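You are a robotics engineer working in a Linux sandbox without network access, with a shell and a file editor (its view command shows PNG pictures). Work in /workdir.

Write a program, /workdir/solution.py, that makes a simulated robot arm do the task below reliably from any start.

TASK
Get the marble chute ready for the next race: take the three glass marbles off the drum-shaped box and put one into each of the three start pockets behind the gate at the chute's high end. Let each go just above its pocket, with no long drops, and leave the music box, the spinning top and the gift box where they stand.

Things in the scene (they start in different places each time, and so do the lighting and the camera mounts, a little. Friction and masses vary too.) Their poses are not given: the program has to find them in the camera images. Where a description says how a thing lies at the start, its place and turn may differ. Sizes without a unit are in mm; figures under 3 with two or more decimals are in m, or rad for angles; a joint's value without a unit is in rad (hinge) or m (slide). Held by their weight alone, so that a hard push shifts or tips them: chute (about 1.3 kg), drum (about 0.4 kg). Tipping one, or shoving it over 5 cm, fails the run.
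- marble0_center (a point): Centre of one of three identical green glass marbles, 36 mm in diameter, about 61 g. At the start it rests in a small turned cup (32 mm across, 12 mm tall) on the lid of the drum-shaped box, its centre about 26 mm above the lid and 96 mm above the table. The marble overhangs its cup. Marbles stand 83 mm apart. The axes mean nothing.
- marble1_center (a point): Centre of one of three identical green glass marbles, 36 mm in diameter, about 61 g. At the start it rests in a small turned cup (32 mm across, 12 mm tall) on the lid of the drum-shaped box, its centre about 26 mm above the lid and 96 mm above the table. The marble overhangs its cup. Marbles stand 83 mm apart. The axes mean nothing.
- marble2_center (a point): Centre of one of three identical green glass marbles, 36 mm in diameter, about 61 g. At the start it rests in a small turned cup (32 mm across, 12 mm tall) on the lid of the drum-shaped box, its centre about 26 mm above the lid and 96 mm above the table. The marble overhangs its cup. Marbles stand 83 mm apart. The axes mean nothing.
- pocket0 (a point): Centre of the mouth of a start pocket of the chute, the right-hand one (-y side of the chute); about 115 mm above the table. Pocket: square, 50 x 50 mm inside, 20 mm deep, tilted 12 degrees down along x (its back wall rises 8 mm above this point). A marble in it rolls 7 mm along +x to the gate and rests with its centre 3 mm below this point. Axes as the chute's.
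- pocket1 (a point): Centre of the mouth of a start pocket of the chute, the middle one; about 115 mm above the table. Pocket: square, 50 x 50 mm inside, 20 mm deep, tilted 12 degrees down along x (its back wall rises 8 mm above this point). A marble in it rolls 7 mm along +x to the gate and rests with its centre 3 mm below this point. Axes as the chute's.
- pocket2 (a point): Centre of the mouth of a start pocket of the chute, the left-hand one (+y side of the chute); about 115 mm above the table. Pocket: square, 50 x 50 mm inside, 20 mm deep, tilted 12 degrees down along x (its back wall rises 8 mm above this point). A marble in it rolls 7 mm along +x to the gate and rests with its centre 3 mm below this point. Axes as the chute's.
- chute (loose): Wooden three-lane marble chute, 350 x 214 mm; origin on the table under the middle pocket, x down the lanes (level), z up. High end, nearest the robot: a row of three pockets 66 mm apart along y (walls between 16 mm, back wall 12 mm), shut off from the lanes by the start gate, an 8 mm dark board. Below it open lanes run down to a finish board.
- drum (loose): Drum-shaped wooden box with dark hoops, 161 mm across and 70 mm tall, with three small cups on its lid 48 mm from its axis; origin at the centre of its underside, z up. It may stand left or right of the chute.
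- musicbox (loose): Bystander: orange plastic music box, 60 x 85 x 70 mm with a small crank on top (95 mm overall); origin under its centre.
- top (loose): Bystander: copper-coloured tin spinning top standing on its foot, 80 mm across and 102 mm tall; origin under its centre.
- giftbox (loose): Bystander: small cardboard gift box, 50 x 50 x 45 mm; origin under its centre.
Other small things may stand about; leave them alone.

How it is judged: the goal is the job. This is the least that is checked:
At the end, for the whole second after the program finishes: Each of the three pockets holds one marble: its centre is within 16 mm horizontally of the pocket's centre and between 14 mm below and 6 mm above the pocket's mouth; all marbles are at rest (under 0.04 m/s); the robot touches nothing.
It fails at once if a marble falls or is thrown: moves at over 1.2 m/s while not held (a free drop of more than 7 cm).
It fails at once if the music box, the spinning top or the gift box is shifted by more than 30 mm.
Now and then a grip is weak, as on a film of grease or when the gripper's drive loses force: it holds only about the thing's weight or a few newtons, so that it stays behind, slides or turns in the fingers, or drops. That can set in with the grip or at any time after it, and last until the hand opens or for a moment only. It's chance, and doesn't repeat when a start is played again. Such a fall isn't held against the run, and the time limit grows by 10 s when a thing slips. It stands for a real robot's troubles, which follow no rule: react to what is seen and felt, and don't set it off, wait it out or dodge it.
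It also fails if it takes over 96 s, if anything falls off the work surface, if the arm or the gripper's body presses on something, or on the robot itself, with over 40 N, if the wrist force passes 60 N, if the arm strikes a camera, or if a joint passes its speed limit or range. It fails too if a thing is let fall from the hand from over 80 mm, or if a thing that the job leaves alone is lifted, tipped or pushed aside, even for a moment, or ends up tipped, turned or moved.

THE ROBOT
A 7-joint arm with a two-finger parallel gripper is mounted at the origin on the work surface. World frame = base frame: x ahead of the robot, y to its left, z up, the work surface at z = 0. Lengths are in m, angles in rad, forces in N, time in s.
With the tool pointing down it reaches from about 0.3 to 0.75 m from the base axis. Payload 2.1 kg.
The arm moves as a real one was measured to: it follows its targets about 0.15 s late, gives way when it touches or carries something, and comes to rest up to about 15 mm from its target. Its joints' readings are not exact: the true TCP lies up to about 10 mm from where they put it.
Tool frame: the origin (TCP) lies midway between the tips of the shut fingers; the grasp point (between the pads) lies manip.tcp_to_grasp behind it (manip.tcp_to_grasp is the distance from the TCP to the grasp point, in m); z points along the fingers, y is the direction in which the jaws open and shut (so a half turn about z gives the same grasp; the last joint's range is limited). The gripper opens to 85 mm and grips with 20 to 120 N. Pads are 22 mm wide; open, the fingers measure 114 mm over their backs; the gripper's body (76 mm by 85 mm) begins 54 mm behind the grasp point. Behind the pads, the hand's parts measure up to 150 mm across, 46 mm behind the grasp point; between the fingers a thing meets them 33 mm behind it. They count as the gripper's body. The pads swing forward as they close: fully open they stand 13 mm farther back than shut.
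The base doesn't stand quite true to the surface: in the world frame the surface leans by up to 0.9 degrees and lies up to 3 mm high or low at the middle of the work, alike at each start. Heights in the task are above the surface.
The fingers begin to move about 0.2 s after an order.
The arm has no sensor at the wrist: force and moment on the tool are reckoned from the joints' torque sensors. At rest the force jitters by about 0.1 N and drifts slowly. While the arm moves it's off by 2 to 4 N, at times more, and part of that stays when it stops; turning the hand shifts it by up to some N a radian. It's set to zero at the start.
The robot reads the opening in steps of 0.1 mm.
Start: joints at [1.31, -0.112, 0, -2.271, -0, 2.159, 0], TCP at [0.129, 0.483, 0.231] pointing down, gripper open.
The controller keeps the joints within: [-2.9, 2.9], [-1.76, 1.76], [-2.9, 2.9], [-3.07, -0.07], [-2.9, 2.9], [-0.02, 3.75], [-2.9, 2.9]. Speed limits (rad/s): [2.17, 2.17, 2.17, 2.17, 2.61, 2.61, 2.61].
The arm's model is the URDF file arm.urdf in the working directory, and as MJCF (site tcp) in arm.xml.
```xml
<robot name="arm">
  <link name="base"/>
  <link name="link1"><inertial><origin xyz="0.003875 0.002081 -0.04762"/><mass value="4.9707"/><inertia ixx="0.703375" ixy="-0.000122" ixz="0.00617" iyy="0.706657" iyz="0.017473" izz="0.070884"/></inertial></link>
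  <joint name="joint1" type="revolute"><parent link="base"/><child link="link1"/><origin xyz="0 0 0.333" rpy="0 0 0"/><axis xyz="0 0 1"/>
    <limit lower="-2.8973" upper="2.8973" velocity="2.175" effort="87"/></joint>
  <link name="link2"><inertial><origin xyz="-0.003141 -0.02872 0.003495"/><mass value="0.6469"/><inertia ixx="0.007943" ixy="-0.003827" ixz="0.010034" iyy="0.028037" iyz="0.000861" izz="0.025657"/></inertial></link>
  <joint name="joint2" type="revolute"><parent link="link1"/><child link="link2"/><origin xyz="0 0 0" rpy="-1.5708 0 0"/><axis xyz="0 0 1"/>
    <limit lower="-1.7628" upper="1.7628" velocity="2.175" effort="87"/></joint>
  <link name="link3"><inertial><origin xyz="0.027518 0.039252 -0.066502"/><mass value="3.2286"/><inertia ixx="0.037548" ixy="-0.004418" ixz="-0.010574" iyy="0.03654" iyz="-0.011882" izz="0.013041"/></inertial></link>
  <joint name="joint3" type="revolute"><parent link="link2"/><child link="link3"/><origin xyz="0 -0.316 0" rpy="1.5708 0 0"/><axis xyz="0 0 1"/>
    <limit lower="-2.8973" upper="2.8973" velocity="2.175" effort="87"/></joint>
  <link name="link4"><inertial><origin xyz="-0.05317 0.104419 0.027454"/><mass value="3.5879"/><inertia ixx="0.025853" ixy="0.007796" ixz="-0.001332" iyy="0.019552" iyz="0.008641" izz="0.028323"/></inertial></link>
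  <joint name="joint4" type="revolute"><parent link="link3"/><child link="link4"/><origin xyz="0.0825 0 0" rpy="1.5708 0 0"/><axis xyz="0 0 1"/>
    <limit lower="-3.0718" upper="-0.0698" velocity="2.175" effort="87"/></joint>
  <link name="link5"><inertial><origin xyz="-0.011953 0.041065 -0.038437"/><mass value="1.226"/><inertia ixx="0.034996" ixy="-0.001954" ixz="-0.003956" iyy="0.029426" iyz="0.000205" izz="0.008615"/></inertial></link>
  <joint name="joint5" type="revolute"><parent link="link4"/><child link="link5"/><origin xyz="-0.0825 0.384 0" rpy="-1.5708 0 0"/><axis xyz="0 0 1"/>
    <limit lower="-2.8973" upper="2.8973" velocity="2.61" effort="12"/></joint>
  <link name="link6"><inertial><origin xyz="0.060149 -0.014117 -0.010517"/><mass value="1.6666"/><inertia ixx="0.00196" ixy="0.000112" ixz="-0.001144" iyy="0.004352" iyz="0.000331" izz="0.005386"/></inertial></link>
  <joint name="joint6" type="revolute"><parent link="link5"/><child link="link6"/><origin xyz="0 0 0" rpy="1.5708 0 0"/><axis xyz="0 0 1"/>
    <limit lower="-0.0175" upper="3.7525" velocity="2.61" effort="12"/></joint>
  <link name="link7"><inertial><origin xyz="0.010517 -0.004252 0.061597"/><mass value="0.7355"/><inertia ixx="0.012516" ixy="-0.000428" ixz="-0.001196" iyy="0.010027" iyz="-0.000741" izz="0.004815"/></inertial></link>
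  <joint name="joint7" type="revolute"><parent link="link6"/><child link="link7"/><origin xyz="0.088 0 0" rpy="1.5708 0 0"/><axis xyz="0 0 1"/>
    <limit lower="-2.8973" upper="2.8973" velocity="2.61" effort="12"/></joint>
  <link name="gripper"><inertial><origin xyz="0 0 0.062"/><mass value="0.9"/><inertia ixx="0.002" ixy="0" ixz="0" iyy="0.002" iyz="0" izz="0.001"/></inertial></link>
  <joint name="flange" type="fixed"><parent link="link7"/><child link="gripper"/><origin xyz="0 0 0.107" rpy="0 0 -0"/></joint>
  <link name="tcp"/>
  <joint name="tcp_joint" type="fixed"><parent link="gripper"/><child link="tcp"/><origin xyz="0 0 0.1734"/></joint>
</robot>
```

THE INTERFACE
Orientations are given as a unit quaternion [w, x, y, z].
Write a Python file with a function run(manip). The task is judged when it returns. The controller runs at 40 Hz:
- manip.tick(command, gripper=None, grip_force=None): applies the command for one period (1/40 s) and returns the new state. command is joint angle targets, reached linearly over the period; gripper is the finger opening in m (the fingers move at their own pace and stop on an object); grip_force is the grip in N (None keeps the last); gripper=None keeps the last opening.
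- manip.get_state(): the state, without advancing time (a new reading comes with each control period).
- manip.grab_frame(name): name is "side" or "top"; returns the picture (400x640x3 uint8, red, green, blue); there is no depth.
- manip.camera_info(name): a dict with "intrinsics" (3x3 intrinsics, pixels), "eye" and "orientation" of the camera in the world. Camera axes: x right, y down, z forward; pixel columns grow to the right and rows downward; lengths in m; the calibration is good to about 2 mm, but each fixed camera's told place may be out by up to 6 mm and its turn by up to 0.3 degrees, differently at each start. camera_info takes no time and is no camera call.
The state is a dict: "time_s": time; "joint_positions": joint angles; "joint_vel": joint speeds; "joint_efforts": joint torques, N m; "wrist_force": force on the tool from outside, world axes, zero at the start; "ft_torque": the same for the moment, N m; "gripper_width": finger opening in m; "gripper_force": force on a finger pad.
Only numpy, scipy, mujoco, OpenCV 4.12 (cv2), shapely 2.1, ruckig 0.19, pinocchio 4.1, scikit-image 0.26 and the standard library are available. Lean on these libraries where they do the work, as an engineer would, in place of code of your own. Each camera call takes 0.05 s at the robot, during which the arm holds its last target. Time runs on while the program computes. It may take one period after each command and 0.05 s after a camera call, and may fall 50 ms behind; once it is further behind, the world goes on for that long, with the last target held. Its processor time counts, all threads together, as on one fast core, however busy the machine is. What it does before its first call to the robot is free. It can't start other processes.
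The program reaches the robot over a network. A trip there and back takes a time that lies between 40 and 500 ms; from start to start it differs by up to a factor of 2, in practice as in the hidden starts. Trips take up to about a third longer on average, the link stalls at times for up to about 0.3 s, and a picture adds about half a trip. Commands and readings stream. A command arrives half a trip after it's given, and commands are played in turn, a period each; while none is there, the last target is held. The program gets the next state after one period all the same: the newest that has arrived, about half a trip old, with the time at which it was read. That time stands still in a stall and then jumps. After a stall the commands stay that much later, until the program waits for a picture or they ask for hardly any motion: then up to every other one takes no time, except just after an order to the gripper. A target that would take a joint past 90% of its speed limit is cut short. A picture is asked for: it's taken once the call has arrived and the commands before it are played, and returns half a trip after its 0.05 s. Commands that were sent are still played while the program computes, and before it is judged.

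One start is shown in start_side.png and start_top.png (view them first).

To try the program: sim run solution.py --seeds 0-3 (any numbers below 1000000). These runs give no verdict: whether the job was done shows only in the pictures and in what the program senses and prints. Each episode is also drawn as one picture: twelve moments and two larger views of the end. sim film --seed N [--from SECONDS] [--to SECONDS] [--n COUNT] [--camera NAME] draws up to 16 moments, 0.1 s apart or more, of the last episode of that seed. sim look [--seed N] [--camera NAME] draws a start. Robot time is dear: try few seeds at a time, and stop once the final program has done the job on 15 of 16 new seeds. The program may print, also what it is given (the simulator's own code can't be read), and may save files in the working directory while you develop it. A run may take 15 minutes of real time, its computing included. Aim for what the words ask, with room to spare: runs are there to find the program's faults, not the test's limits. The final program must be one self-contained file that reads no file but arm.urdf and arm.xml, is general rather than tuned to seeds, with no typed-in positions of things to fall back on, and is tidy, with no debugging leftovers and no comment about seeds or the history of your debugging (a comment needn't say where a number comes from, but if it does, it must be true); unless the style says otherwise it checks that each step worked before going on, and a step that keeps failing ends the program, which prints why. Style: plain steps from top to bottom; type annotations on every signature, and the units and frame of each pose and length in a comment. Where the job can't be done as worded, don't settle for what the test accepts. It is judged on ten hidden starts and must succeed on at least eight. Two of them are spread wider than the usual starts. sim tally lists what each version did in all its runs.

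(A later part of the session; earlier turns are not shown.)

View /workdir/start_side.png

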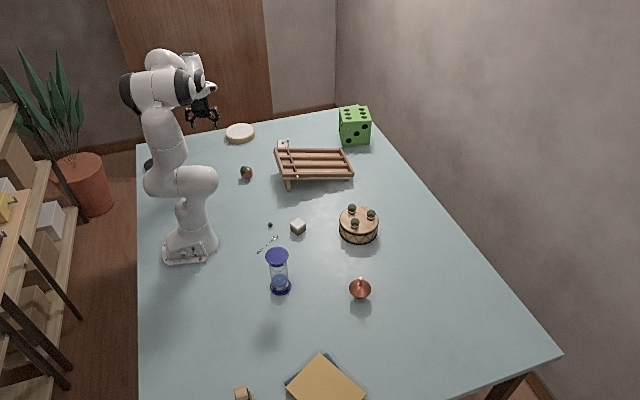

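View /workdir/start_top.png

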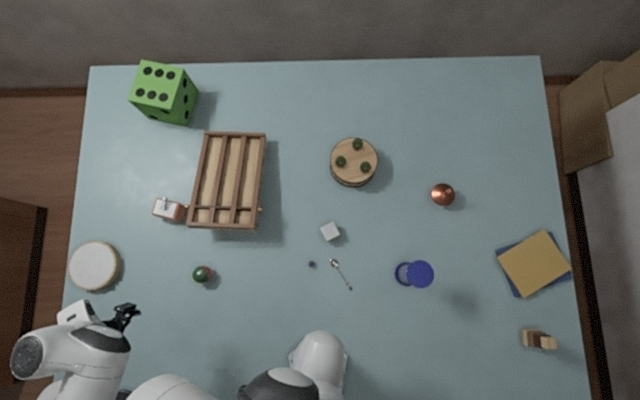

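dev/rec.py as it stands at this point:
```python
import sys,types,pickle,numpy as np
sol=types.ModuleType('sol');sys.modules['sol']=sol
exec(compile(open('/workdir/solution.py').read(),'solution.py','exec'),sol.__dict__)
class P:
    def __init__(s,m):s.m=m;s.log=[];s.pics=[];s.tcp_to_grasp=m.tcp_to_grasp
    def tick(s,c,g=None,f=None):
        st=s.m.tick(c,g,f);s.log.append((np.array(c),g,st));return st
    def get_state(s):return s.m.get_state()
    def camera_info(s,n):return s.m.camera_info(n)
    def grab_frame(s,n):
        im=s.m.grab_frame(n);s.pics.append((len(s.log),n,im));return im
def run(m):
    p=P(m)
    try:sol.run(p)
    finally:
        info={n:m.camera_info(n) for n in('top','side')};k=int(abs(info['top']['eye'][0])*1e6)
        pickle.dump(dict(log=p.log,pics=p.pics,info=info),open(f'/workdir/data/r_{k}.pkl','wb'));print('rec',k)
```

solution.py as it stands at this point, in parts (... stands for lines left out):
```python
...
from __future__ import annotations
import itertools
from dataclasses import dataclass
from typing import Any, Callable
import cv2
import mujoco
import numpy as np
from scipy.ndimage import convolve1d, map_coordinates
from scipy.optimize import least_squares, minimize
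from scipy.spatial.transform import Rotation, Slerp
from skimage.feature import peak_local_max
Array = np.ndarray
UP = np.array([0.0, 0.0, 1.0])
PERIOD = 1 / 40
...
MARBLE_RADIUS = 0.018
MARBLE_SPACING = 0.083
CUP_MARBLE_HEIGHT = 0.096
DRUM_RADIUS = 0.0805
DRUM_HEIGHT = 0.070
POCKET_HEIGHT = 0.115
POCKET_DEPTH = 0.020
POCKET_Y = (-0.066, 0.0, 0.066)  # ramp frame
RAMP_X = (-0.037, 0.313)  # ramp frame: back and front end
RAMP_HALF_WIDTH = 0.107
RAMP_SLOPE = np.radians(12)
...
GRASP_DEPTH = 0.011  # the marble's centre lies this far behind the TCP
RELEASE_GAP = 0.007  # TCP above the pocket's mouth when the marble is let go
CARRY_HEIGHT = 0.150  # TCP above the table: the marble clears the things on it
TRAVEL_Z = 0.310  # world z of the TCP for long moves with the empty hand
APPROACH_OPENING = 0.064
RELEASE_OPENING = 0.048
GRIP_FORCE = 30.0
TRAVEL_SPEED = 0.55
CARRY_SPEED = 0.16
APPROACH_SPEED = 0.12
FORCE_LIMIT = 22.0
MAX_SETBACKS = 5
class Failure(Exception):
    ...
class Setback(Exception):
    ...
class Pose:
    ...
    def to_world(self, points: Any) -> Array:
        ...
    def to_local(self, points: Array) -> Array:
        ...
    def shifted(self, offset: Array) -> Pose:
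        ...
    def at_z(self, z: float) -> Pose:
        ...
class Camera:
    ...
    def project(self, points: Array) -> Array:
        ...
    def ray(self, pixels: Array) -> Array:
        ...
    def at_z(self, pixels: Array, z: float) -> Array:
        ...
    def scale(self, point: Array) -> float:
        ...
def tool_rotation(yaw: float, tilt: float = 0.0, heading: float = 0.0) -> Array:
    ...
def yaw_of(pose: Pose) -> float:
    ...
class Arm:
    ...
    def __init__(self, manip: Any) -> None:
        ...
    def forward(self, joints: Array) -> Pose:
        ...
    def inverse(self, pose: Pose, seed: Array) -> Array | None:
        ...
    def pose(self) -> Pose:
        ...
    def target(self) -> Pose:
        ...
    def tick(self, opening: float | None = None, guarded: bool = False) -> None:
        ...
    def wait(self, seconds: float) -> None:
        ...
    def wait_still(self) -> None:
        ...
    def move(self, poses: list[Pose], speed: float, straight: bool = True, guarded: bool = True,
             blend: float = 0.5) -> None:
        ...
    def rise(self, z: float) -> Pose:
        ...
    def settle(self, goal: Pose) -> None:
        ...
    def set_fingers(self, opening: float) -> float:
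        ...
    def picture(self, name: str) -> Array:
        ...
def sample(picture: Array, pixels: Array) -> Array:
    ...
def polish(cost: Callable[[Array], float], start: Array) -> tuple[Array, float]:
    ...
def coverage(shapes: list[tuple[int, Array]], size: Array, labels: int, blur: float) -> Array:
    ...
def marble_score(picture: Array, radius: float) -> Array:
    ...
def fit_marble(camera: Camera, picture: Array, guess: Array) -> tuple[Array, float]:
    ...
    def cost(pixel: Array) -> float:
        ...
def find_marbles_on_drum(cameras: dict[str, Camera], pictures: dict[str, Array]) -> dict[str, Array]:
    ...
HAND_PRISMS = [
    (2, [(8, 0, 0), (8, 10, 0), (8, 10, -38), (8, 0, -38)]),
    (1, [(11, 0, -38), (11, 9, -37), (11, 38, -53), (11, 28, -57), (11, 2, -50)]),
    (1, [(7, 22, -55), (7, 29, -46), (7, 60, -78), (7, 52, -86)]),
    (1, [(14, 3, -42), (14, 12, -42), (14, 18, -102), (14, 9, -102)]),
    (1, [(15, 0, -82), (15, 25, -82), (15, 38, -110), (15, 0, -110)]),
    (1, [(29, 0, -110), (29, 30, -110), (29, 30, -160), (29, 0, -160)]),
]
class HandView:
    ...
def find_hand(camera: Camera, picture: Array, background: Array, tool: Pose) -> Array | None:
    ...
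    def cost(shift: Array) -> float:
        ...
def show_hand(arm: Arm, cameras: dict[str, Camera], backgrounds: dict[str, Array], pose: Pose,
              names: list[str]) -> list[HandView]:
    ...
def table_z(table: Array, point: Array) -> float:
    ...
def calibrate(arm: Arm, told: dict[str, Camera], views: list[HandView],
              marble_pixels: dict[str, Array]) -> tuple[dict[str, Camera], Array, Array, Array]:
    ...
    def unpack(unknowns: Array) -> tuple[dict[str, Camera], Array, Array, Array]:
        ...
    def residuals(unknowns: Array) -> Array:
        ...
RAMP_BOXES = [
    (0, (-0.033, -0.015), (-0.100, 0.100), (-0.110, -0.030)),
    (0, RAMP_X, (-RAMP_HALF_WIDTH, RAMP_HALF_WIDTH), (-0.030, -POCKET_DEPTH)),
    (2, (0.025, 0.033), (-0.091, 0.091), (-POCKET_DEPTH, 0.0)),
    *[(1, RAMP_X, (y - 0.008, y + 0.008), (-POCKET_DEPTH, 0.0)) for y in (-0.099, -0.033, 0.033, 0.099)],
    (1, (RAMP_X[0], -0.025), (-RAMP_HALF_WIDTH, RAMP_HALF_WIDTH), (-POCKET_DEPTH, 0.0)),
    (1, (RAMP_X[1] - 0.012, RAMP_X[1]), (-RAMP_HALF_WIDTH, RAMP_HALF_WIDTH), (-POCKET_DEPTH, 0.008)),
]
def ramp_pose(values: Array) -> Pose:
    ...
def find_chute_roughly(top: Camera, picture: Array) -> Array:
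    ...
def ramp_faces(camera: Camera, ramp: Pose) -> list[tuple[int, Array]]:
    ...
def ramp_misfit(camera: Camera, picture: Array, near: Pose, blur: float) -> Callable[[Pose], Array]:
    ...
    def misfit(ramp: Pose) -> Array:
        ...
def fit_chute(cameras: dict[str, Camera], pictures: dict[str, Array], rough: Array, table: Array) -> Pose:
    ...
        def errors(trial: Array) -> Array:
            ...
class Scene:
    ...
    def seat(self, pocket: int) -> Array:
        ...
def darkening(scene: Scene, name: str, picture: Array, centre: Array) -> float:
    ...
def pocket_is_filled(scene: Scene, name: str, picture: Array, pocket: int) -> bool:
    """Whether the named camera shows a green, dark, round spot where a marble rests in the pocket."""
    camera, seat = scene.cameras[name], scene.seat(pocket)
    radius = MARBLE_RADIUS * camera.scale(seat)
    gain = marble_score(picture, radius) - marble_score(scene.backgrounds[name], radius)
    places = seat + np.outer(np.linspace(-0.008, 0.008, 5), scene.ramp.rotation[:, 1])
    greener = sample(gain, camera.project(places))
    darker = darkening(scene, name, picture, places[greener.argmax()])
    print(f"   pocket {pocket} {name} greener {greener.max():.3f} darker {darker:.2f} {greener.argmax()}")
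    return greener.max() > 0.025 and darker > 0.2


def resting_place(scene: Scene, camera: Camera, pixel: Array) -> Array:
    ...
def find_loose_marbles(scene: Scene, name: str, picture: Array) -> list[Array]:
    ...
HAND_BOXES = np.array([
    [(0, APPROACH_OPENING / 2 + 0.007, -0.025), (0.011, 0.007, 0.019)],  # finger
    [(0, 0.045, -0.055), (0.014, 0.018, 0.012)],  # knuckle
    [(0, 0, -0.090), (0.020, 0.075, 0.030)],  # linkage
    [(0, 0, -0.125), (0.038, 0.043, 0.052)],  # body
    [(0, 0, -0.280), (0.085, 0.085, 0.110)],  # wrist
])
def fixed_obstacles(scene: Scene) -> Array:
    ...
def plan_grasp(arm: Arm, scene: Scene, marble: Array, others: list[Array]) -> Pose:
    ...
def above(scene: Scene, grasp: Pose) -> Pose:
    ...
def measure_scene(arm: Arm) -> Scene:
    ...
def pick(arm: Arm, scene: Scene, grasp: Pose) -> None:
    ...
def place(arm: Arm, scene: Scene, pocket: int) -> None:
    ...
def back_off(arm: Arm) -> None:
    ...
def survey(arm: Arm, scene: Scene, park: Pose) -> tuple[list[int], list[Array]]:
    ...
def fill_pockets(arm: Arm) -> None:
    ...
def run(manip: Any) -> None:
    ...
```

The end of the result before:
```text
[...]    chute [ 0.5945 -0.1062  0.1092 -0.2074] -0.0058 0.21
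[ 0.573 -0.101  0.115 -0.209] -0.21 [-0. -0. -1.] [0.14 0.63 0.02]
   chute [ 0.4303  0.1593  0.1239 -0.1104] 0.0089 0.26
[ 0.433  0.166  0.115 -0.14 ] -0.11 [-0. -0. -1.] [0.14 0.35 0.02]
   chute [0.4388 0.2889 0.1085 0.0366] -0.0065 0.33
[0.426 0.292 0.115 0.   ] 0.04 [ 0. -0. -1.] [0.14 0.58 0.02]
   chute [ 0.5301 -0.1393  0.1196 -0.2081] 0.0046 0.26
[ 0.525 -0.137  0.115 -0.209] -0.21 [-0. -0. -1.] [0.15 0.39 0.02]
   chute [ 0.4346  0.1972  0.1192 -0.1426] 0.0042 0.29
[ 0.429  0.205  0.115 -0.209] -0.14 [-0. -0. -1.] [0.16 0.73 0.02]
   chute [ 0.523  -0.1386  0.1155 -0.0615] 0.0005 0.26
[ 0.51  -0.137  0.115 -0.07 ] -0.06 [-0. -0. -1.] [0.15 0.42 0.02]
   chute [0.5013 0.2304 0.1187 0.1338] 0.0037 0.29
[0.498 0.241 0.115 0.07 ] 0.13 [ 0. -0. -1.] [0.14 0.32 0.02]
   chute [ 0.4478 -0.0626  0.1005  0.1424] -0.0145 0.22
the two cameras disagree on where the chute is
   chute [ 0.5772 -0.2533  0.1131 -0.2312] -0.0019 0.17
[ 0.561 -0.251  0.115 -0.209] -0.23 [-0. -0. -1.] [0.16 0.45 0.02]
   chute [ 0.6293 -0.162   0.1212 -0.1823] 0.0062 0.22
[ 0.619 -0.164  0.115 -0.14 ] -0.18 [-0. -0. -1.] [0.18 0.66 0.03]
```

```bash
cd /workdir; sim run dev/rec.py --seeds 0-1
```

```text
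seed 0: ran (65.15 s, 0.67 s of it while the program computed)
  peaks (forces smoothed over 0.04 s; joint_speed as a share of its limit): {'wrist_N': 6.18, 'joint_speed': 0.54}
  printed:
       hand [-2.14  0.23] 0.106
       hand [-2.35  0.62] 0.116
       hand [-2.34  0.28] 0.078
       hand [-2.39  0.79] 0.136
       hand [-2.56 -0.42] 0.070
       hand [-2.3   0.37] 0.064
       hand [-1.41 -0.36] 0.082
       hand [-2.29  0.38] 0.078
       bundle [0.5 0.1 0.6 1.1 0.3 0.9 1.2 0.2] [-0.5 -0.6  0.2 -0.5  0.2  0.2  0.7 -0.1  0.1  0.2 -0.5 -0.9  0.5  0.2
      0.8 -0.4  1.4  0.4  0.   0.1  0.1  0.2]
       table [0.0001 0.0009 0.002 ] [[0.5318, 0.3126, 0.0965], [0.6108, 0.3408, 0.097], [0.5487, 0.3966, 0.0972]]
       chute [ 0.5939 -0.277   0.1111 -0.2518] -0.0036 0.22
       settle 16.3 [5.2 2.  1.2]
       settle 16.9 [ 1.2  0.4 -2.2]
       settle 17.6 [ 1.6  0.8 -0.1]
       grip 18.3 0.0342 30.4
       settle 25.4 [ 5.2 -3.8 -2.8]
       settle 26.2 [ 0.9 -1.3 -1.1]
       pocket 0 side greener 0.157 darker 0.32 3
    27.7 s: pocket 0 is filled
       settle 33.0 [5.2 2.4 1. ]
       settle 33.6 [ 1.9  0.6 -2.5]
       settle 34.4 [0.9 0.  0.7]
       grip 35.3 0.0342 30.8
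       settle 42.0 [ 5.8 -3.3 -3. ]
       settle 42.8 [ 0.8 -1.  -0.8]
       pocket 1 side greener 0.144 darker 0.35 3
    44.3 s: pocket 1 is filled
       settle 49.4 [4.7 3.1 1. ]
       settle 50.0 [ 1.7  1.  -2.3]
       settle 50.7 [1.  0.4 0.5]
       grip 51.6 0.0342 30.8
       settle 58.3 [ 5.9 -2.5 -2.7]
       settle 59.1 [ 1.2 -0.8 -1. ]
       pocket 2 side greener 0.133 darker 0.40 3
    60.7 s: pocket 2 is filled
       pocket 0 top greener 0.125 darker 0.46 3
       pocket 1 top greener 0.127 darker 0.46 3
       pocket 2 top greener 0.123 darker 0.46 3
    Done: a marble is seen in each of the three pockets.
    rec 254116
seed 1: ran (62.25 s, 0.88 s of it while the program computed)
  peaks (forces smoothed over 0.04 s; joint_speed as a share of its limit): {'wrist_N': 5.4, 'joint_speed': 0.6}
  printed:
       hand [-4.54  3.65] 0.084
       hand [-0.74  1.75] 0.115
       hand [-4.74  3.68] 0.063
       hand [-1.27  2.15] 0.099
       hand [-5.24  2.78] 0.083
       hand [-0.68  1.28] 0.045
       hand [-0.6   1.27] 0.091
       hand [-0.26  0.43] 0.037
       bundle [0.4 0.6 0.8 2.3 0.6 0.3 0.8 1.7] [ 0.9 -1.9  0.6 -1.6 -1.  -0.2 -0.  -0.1  0.6  0.8 -0.4  0.1  0.6  0.8
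      0.9 -0.5  1.5 -0.   0.  -0.8  0.   0.6]
       table [-0.0017  0.0003  0.0047] [[0.4083, -0.1889, 0.0935], [0.4901, -0.1988, 0.0931], [0.4586, -0.1227, 0.0936]]
       chute [0.4198 0.2426 0.1177 0.2219] 0.0032 0.33
       settle 16.5 [ 4.9 -0.4  1.1]
       settle 17.2 [ 0.5  0.8 -1.8]
       grip 18.1 0.0340 31.4
       settle 23.5 [ 5.1  5.2 -2.4]
       settle 24.4 [-0.2  1.1 -1.6]
       pocket 2 side greener 0.141 darker -0.29 3
    26.0 s: no marble is seen in pocket 2; looking again
       pocket 0 top greener 0.001 darker 0.17 3
       pocket 1 top greener 0.002 darker 0.13 0
       pocket 2 top greener 0.147 darker 0.39 1
       loose top [ 0.409 -0.189  0.093] 0.69 0.142 -0.03
       loose top [ 0.49  -0.198  0.093] 0.64 0.141 0.01
       pocket 0 top greener -0.001 darker 0.18 3
       pocket 1 top greener 0.002 darker 0.15 1
       pocket 2 top greener 0.148 darker 0.38 1
       loose top [ 0.409 -0.189  0.093] 0.70 0.140 0.00
       loose top [ 0.49  -0.198  0.093] 0.65 0.140 0.01
       settle 34.8 [ 3.9 -2.3  0.8]
       settle 35.4 [ 0.8 -0.5 -1.4]
       grip 36.2 0.0340 30.8
       settle 41.7 [ 5.7  4.4 -2.2]
       settle 42.6 [ 0.   1.  -1.6]
       pocket 1 side greener 0.112 darker 0.34 2
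    44.0 s: pocket 1 is filled
       settle 48.5 [ 3.9 -2.5  0.8]
       settle 49.2 [ 1.  -0.4 -1.5]
       grip 50.1 0.0340 31.1
       settle 55.4 [ 4.6  2.8 -2.3]
       settle 56.1 [ 1.9  1.7 -2.1]
       settle 56.9 [-0.3  0.6  0.4]
       pocket 0 side greener 0.125 darker 0.37 2
    58.4 s: pocket 0 is filled
       pocket 0 top greener 0.134 darker 0.55 2
       pocket 1 top greener 0.146 darker 0.50 1
       pocket 2 top greener 0.146 darker 0.39 1
    Done: a marble is seen in each of the three pockets.
    rec 236847
seed 0 drawn, picture: /workdir/pics/film_16_0.png
seed 1 drawn, picture: /workdir/pics/film_16_1.png
2 run
```

View /workdir/pics/film_16_0.png

```bash
cd /workdir; sed -i 's/return greener.max() > 0.025 and darker > 0.2/return greener.max() > 0.04/' solution.py; sim run dev/rec.py --seeds 2-7 | grep -vE "settle|picture"
```

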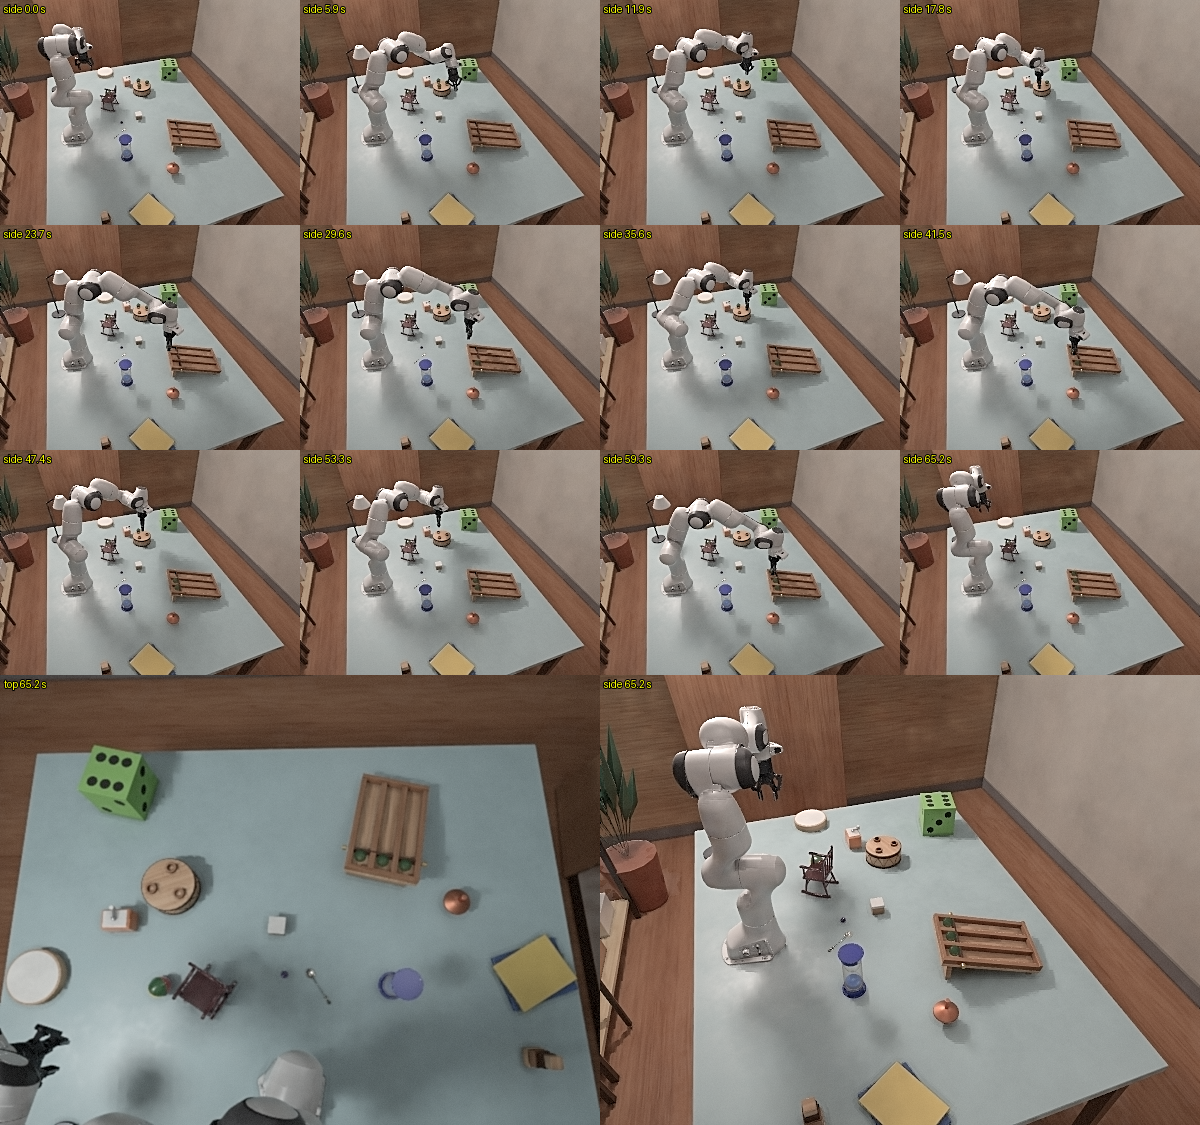

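```text
seed 2: ran (63.58 s, 0.56 s of it while the program computed)
  peaks (forces smoothed over 0.04 s; joint_speed as a share of its limit): {'wrist_N': 5.99, 'joint_speed': 0.54}
  printed:
       hand [-2.42  0.3 ] 0.079
       hand [-1.28 -0.69] 0.129
       hand [-2.62 -0.24] 0.064
       hand [-3.61  8.53] 0.334
       hand [-2.66 -0.77] 0.107
       hand [-0.49 -1.67] 0.059
       hand [ 0.32 -2.45] 0.062
       hand [-0.71 -1.53] 0.067
       bundle [0.3 2.  0.4 0.3 1.  1.8 0.4] [-0.5 -0.4  0.1 -0.3  0.2 -0.  -0.1 -0.6 -0.4 -0.3  0.5 -0.3  0.9  0.2
      1.  -0.   1.3  0.7  0.   0.4  0.1  0.4]
       table [0.0007 0.0006 0.0032] [[0.515, 0.2306, 0.0975], [0.5432, 0.3087, 0.0978], [0.596, 0.2452, 0.0976]]
       chute [ 0.5341 -0.1433  0.1156 -0.2098] 0.0003 0.27
       grip 19.6 0.0342 31.0
       pocket 0 side greener 0.113 darker 0.38 3
    28.5 s: pocket 0 is filled
       grip 35.4 0.0340 31.3
       pocket 1 side greener 0.093 darker 0.34 3
    44.0 s: pocket 1 is filled
       grip 50.8 0.0342 30.7
       pocket 2 side greener 0.101 darker 0.32 3
    59.2 s: pocket 2 is filled
       pocket 0 top greener 0.091 darker 0.44 3
       pocket 1 top greener 0.092 darker 0.43 3
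       pocket 2 top greener 0.093 darker 0.43 3
    Done: a marble is seen in each of the three pockets.
    rec 248336
seed 3: ran (60.9 s, 1.04 s of it while the program computed)
  peaks (forces smoothed over 0.04 s; joint_speed as a share of its limit): {'wrist_N': 4.77, 'joint_speed': 0.54}
  printed:
       hand [-0.84  1.74] 0.062
       hand [-0.61  2.25] 0.110
       hand [-1.34  1.42] 0.072
       hand [-0.6   1.61] 0.132
       hand [-1.22  0.59] 0.046
       hand [-0.53  0.76] 0.050
       hand [-0.45  1.42] 0.072
       hand [0.31 0.24] 0.067
       bundle [0.1 2.1 0.3 1.  0.5 1.5 0.3 1.8] [ 0.2  0.1  0.2  0.  -0.3 -0.1 -0.3 -0.5  0.5  1.3 -0.  -0.1  0.7  0.5
      1.  -0.4  1.1 -0.1  0.  -0.6 -0.1  0.5]
       table [-0.0012 -0.0007  0.0041] [[0.4666, -0.2298, 0.0937], [0.4478, -0.1491, 0.0944], [0.5262, -0.1738, 0.0938]]
       chute [0.4383 0.287  0.1177 0.0367] 0.0027 0.34
       grip 18.6 0.0340 31.4
       pocket 2 side greener 0.091 darker 0.50 2
    26.9 s: pocket 2 is filled
       grip 33.2 0.0339 31.3
       pocket 1 side greener 0.076 darker 0.54 1
    42.0 s: pocket 1 is filled
       grip 48.2 0.0340 30.9
       pocket 0 side greener 0.070 darker 0.49 2
    57.0 s: pocket 0 is filled
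       pocket 0 top greener 0.092 darker 0.51 2
       pocket 1 top greener 0.093 darker 0.51 2
       pocket 2 top greener 0.092 darker 0.51 1
    Done: a marble is seen in each of the three pockets.
    rec 261375
seed 4: ran (58.31 s, 0.7 s of it while the program computed)
  peaks (forces smoothed over 0.04 s; joint_speed as a share of its limit): {'wrist_N': 5.97, 'joint_speed': 0.52}
  printed:
       hand [-1.34  3.25] 0.085
       hand [-2.68  0.5 ] 0.151
       hand [-1.7   3.38] 0.066
       hand [-2.58  0.64] 0.201
       hand [-2.55  2.6 ] 0.048
       hand [0.4  0.44] 0.342
       hand [-1.57 -0.39] 0.131
       hand [-2.53 -0.23] 0.050
       bundle [0.3 1.  1.1 0.8 1.4 0.9] [ 0.9 -0.3  1.1 -0.3 -0.8  0.5  0.4  0.1 -0.3 -0.2 -0.3 -1.3  0.7  0.8
      0.9 -0.7  1.2  0.4 -0.   0.1  0.   0.2]
       table [0.0003 0.0002 0.0018] [[0.5155, 0.2826, 0.0969], [0.5253, 0.2005, 0.0965], [0.5917, 0.2501, 0.0968]]
       chute [ 0.6009 -0.1074  0.1072 -0.2093] -0.0079 0.2
       grip 17.5 0.0340 30.9
       pocket 0 side greener 0.131 darker 0.36 3
    25.7 s: pocket 0 is filled
       grip 31.8 0.0340 31.4
       pocket 1 side greener 0.128 darker 0.26 4
    39.9 s: pocket 1 is filled
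       grip 46.0 0.0340 30.9
       pocket 2 side greener 0.118 darker 0.32 4
    54.1 s: pocket 2 is filled
       pocket 0 top greener 0.155 darker 0.48 2
       pocket 1 top greener 0.155 darker 0.47 2
       pocket 2 top greener 0.151 darker 0.46 2
    Done: a marble is seen in each of the three pockets.
    rec 237941
seed 5: ran (59.67 s, 0.51 s of it while the program computed)
  peaks (forces smoothed over 0.04 s; joint_speed as a share of its limit): {'wrist_N': 5.15, 'joint_speed': 0.58}
  printed:
       hand [-1.63  2.4 ] 0.021
       hand [-2.37 -0.36] 0.093
       hand [-1.52  2.53] 0.087
       hand [-2.26  0.05] 0.167
       hand [-2.29  2.22] 0.063
       hand [-1.55 10.32] 0.089
       hand [-2.28 -0.72] 0.100
       hand [-1.48 -1.34] 0.075
       bundle [ 0.5  0.6  1.   1.5  0.7 10.4  1.4  1.4] [ 0.5 -0.5  0.9 -0.7 -0.8  0.7  0.5  0.5 -0.5 -0.3 -0.  -1.4  0.4  0.1
      0.6 -0.2  1.5  0.1  0.  -0.1 -0.   0.1]
       table [-0.0002 -0.0002  0.001 ] [[0.6767, -0.2261, 0.0955], [0.5936, -0.2286, 0.0954], [0.6325, -0.1561, 0.0956]]
       chute [ 0.4351  0.1566  0.1231 -0.1102] 0.0081 0.26
       grip 18.1 0.0340 31.2
       pocket 2 side greener 0.098 darker 0.31 3
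    26.1 s: pocket 2 is filled
       grip 32.6 0.0340 31.2
       pocket 1 side greener 0.075 darker 0.37 2
    41.1 s: pocket 1 is filled
       grip 47.5 0.0340 31.1
       pocket 0 side greener 0.083 darker 0.38 1
    55.9 s: pocket 0 is filled
       pocket 0 top greener 0.090 darker 0.46 2
       pocket 1 top greener 0.094 darker 0.48 1
       pocket 2 top greener 0.105 darker 0.47 3
    Done: a marble is seen in each of the three pockets.
    rec 246700
seed 6: ran (64.36 s, 0.82 s of it while the program computed)
  peaks (forces smoothed over 0.04 s; joint_speed as a share of its limit): {'wrist_N': 6.06, 'joint_speed': 0.55}
  printed:
       hand [-1.51  3.4 ] 0.071
       hand [-0.66 -0.25] 0.163
       hand [-1.86  2.63] 0.061
       hand [-0.65 -0.52] 0.185
       hand [-1.74  1.56] 0.055
       hand [-0.54 -1.32] 0.210
       hand [ 0.26 -1.66] 0.108
       hand [-0.55 -0.54] 0.061
       bundle [0.3 0.7 0.3 1.  0.4 1.3 0.4] [ 0.8  0.1  0.1  0.1 -0.7 -0.5 -0.4 -0.6 -0.1 -0.   0.3  0.2  1.   0.5
      1.3 -0.3  1.1 -0.1 -0.   0.2  0.1  0.2]
       table [0.0004 0.001  0.002 ] [[0.4799, 0.3218, 0.0969], [0.5502, 0.3689, 0.0973], [0.5538, 0.2843, 0.0972]]
       chute [ 0.5246 -0.1385  0.1119 -0.0631] -0.0033 0.26
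       grip 19.4 0.0342 31.1
       pocket 0 side greener 0.174 darker 0.32 3
    28.3 s: pocket 0 is filled
       grip 35.2 0.0340 31.2
       pocket 1 side greener 0.153 darker 0.37 3
    44.0 s: pocket 1 is filled
       grip 51.2 0.0342 30.9
       pocket 2 side greener 0.159 darker 0.13 4
    60.0 s: pocket 2 is filled
       pocket 0 top greener 0.093 darker 0.37 2
       pocket 1 top greener 0.096 darker 0.35 2
       pocket 2 top greener 0.100 darker 0.35 2
    Done: a marble is seen in each of the three pockets.
    rec 273891
seed 7: ran (61.42 s, 0.75 s of it while the program computed)
  peaks (forces smoothed over 0.04 s; joint_speed as a share of its limit): {'wrist_N': 5.11, 'joint_speed': 0.57}
  printed:
       hand [-1.61  3.3 ] 0.062
       hand [-3.36  0.46] 0.087
       hand [-1.82  2.54] 0.095
       hand [-3.34  0.22] 0.100
       hand [-2.19  1.73] 0.062
       hand [-0.55  8.27] 0.059
       hand [-2.74 -0.4 ] 0.087
       hand [-2.33 -1.44] 0.059
       bundle [ 0.3  1.   0.9  1.4  0.5 10.1  1.9  1.9] [ 0.7  0.1  0.8 -0.  -0.7 -0.1  0.7 -0.1  0.1 -0.1 -0.6 -1.1  1.   0.2
      1.3 -0.4  1.5 -0.5 -0.  -0.5 -0.1  0.6]
       table [-0.001  -0.001   0.0052] [[0.516, -0.3396, 0.0931], [0.5188, -0.2566, 0.0937], [0.5883, -0.3009, 0.0932]]
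       chute [ 0.4405  0.1978  0.1191 -0.141 ] 0.004 0.28
       grip 17.8 0.0340 31.6
       pocket 2 side greener 0.084 darker 0.32 3
    26.2 s: pocket 2 is filled
       grip 32.9 0.0340 31.6
       pocket 1 side greener 0.079 darker 0.36 2
    42.0 s: pocket 1 is filled
       grip 48.8 0.0340 31.1
       pocket 0 side greener 0.081 darker 0.39 2
    57.6 s: pocket 0 is filled
       pocket 0 top greener 0.134 darker 0.49 1
       pocket 1 top greener 0.126 darker 0.50 1
       pocket 2 top greener 0.130 darker 0.51 1
    Done: a marble is seen in each of the three pockets.
    rec 233464
6 run
```

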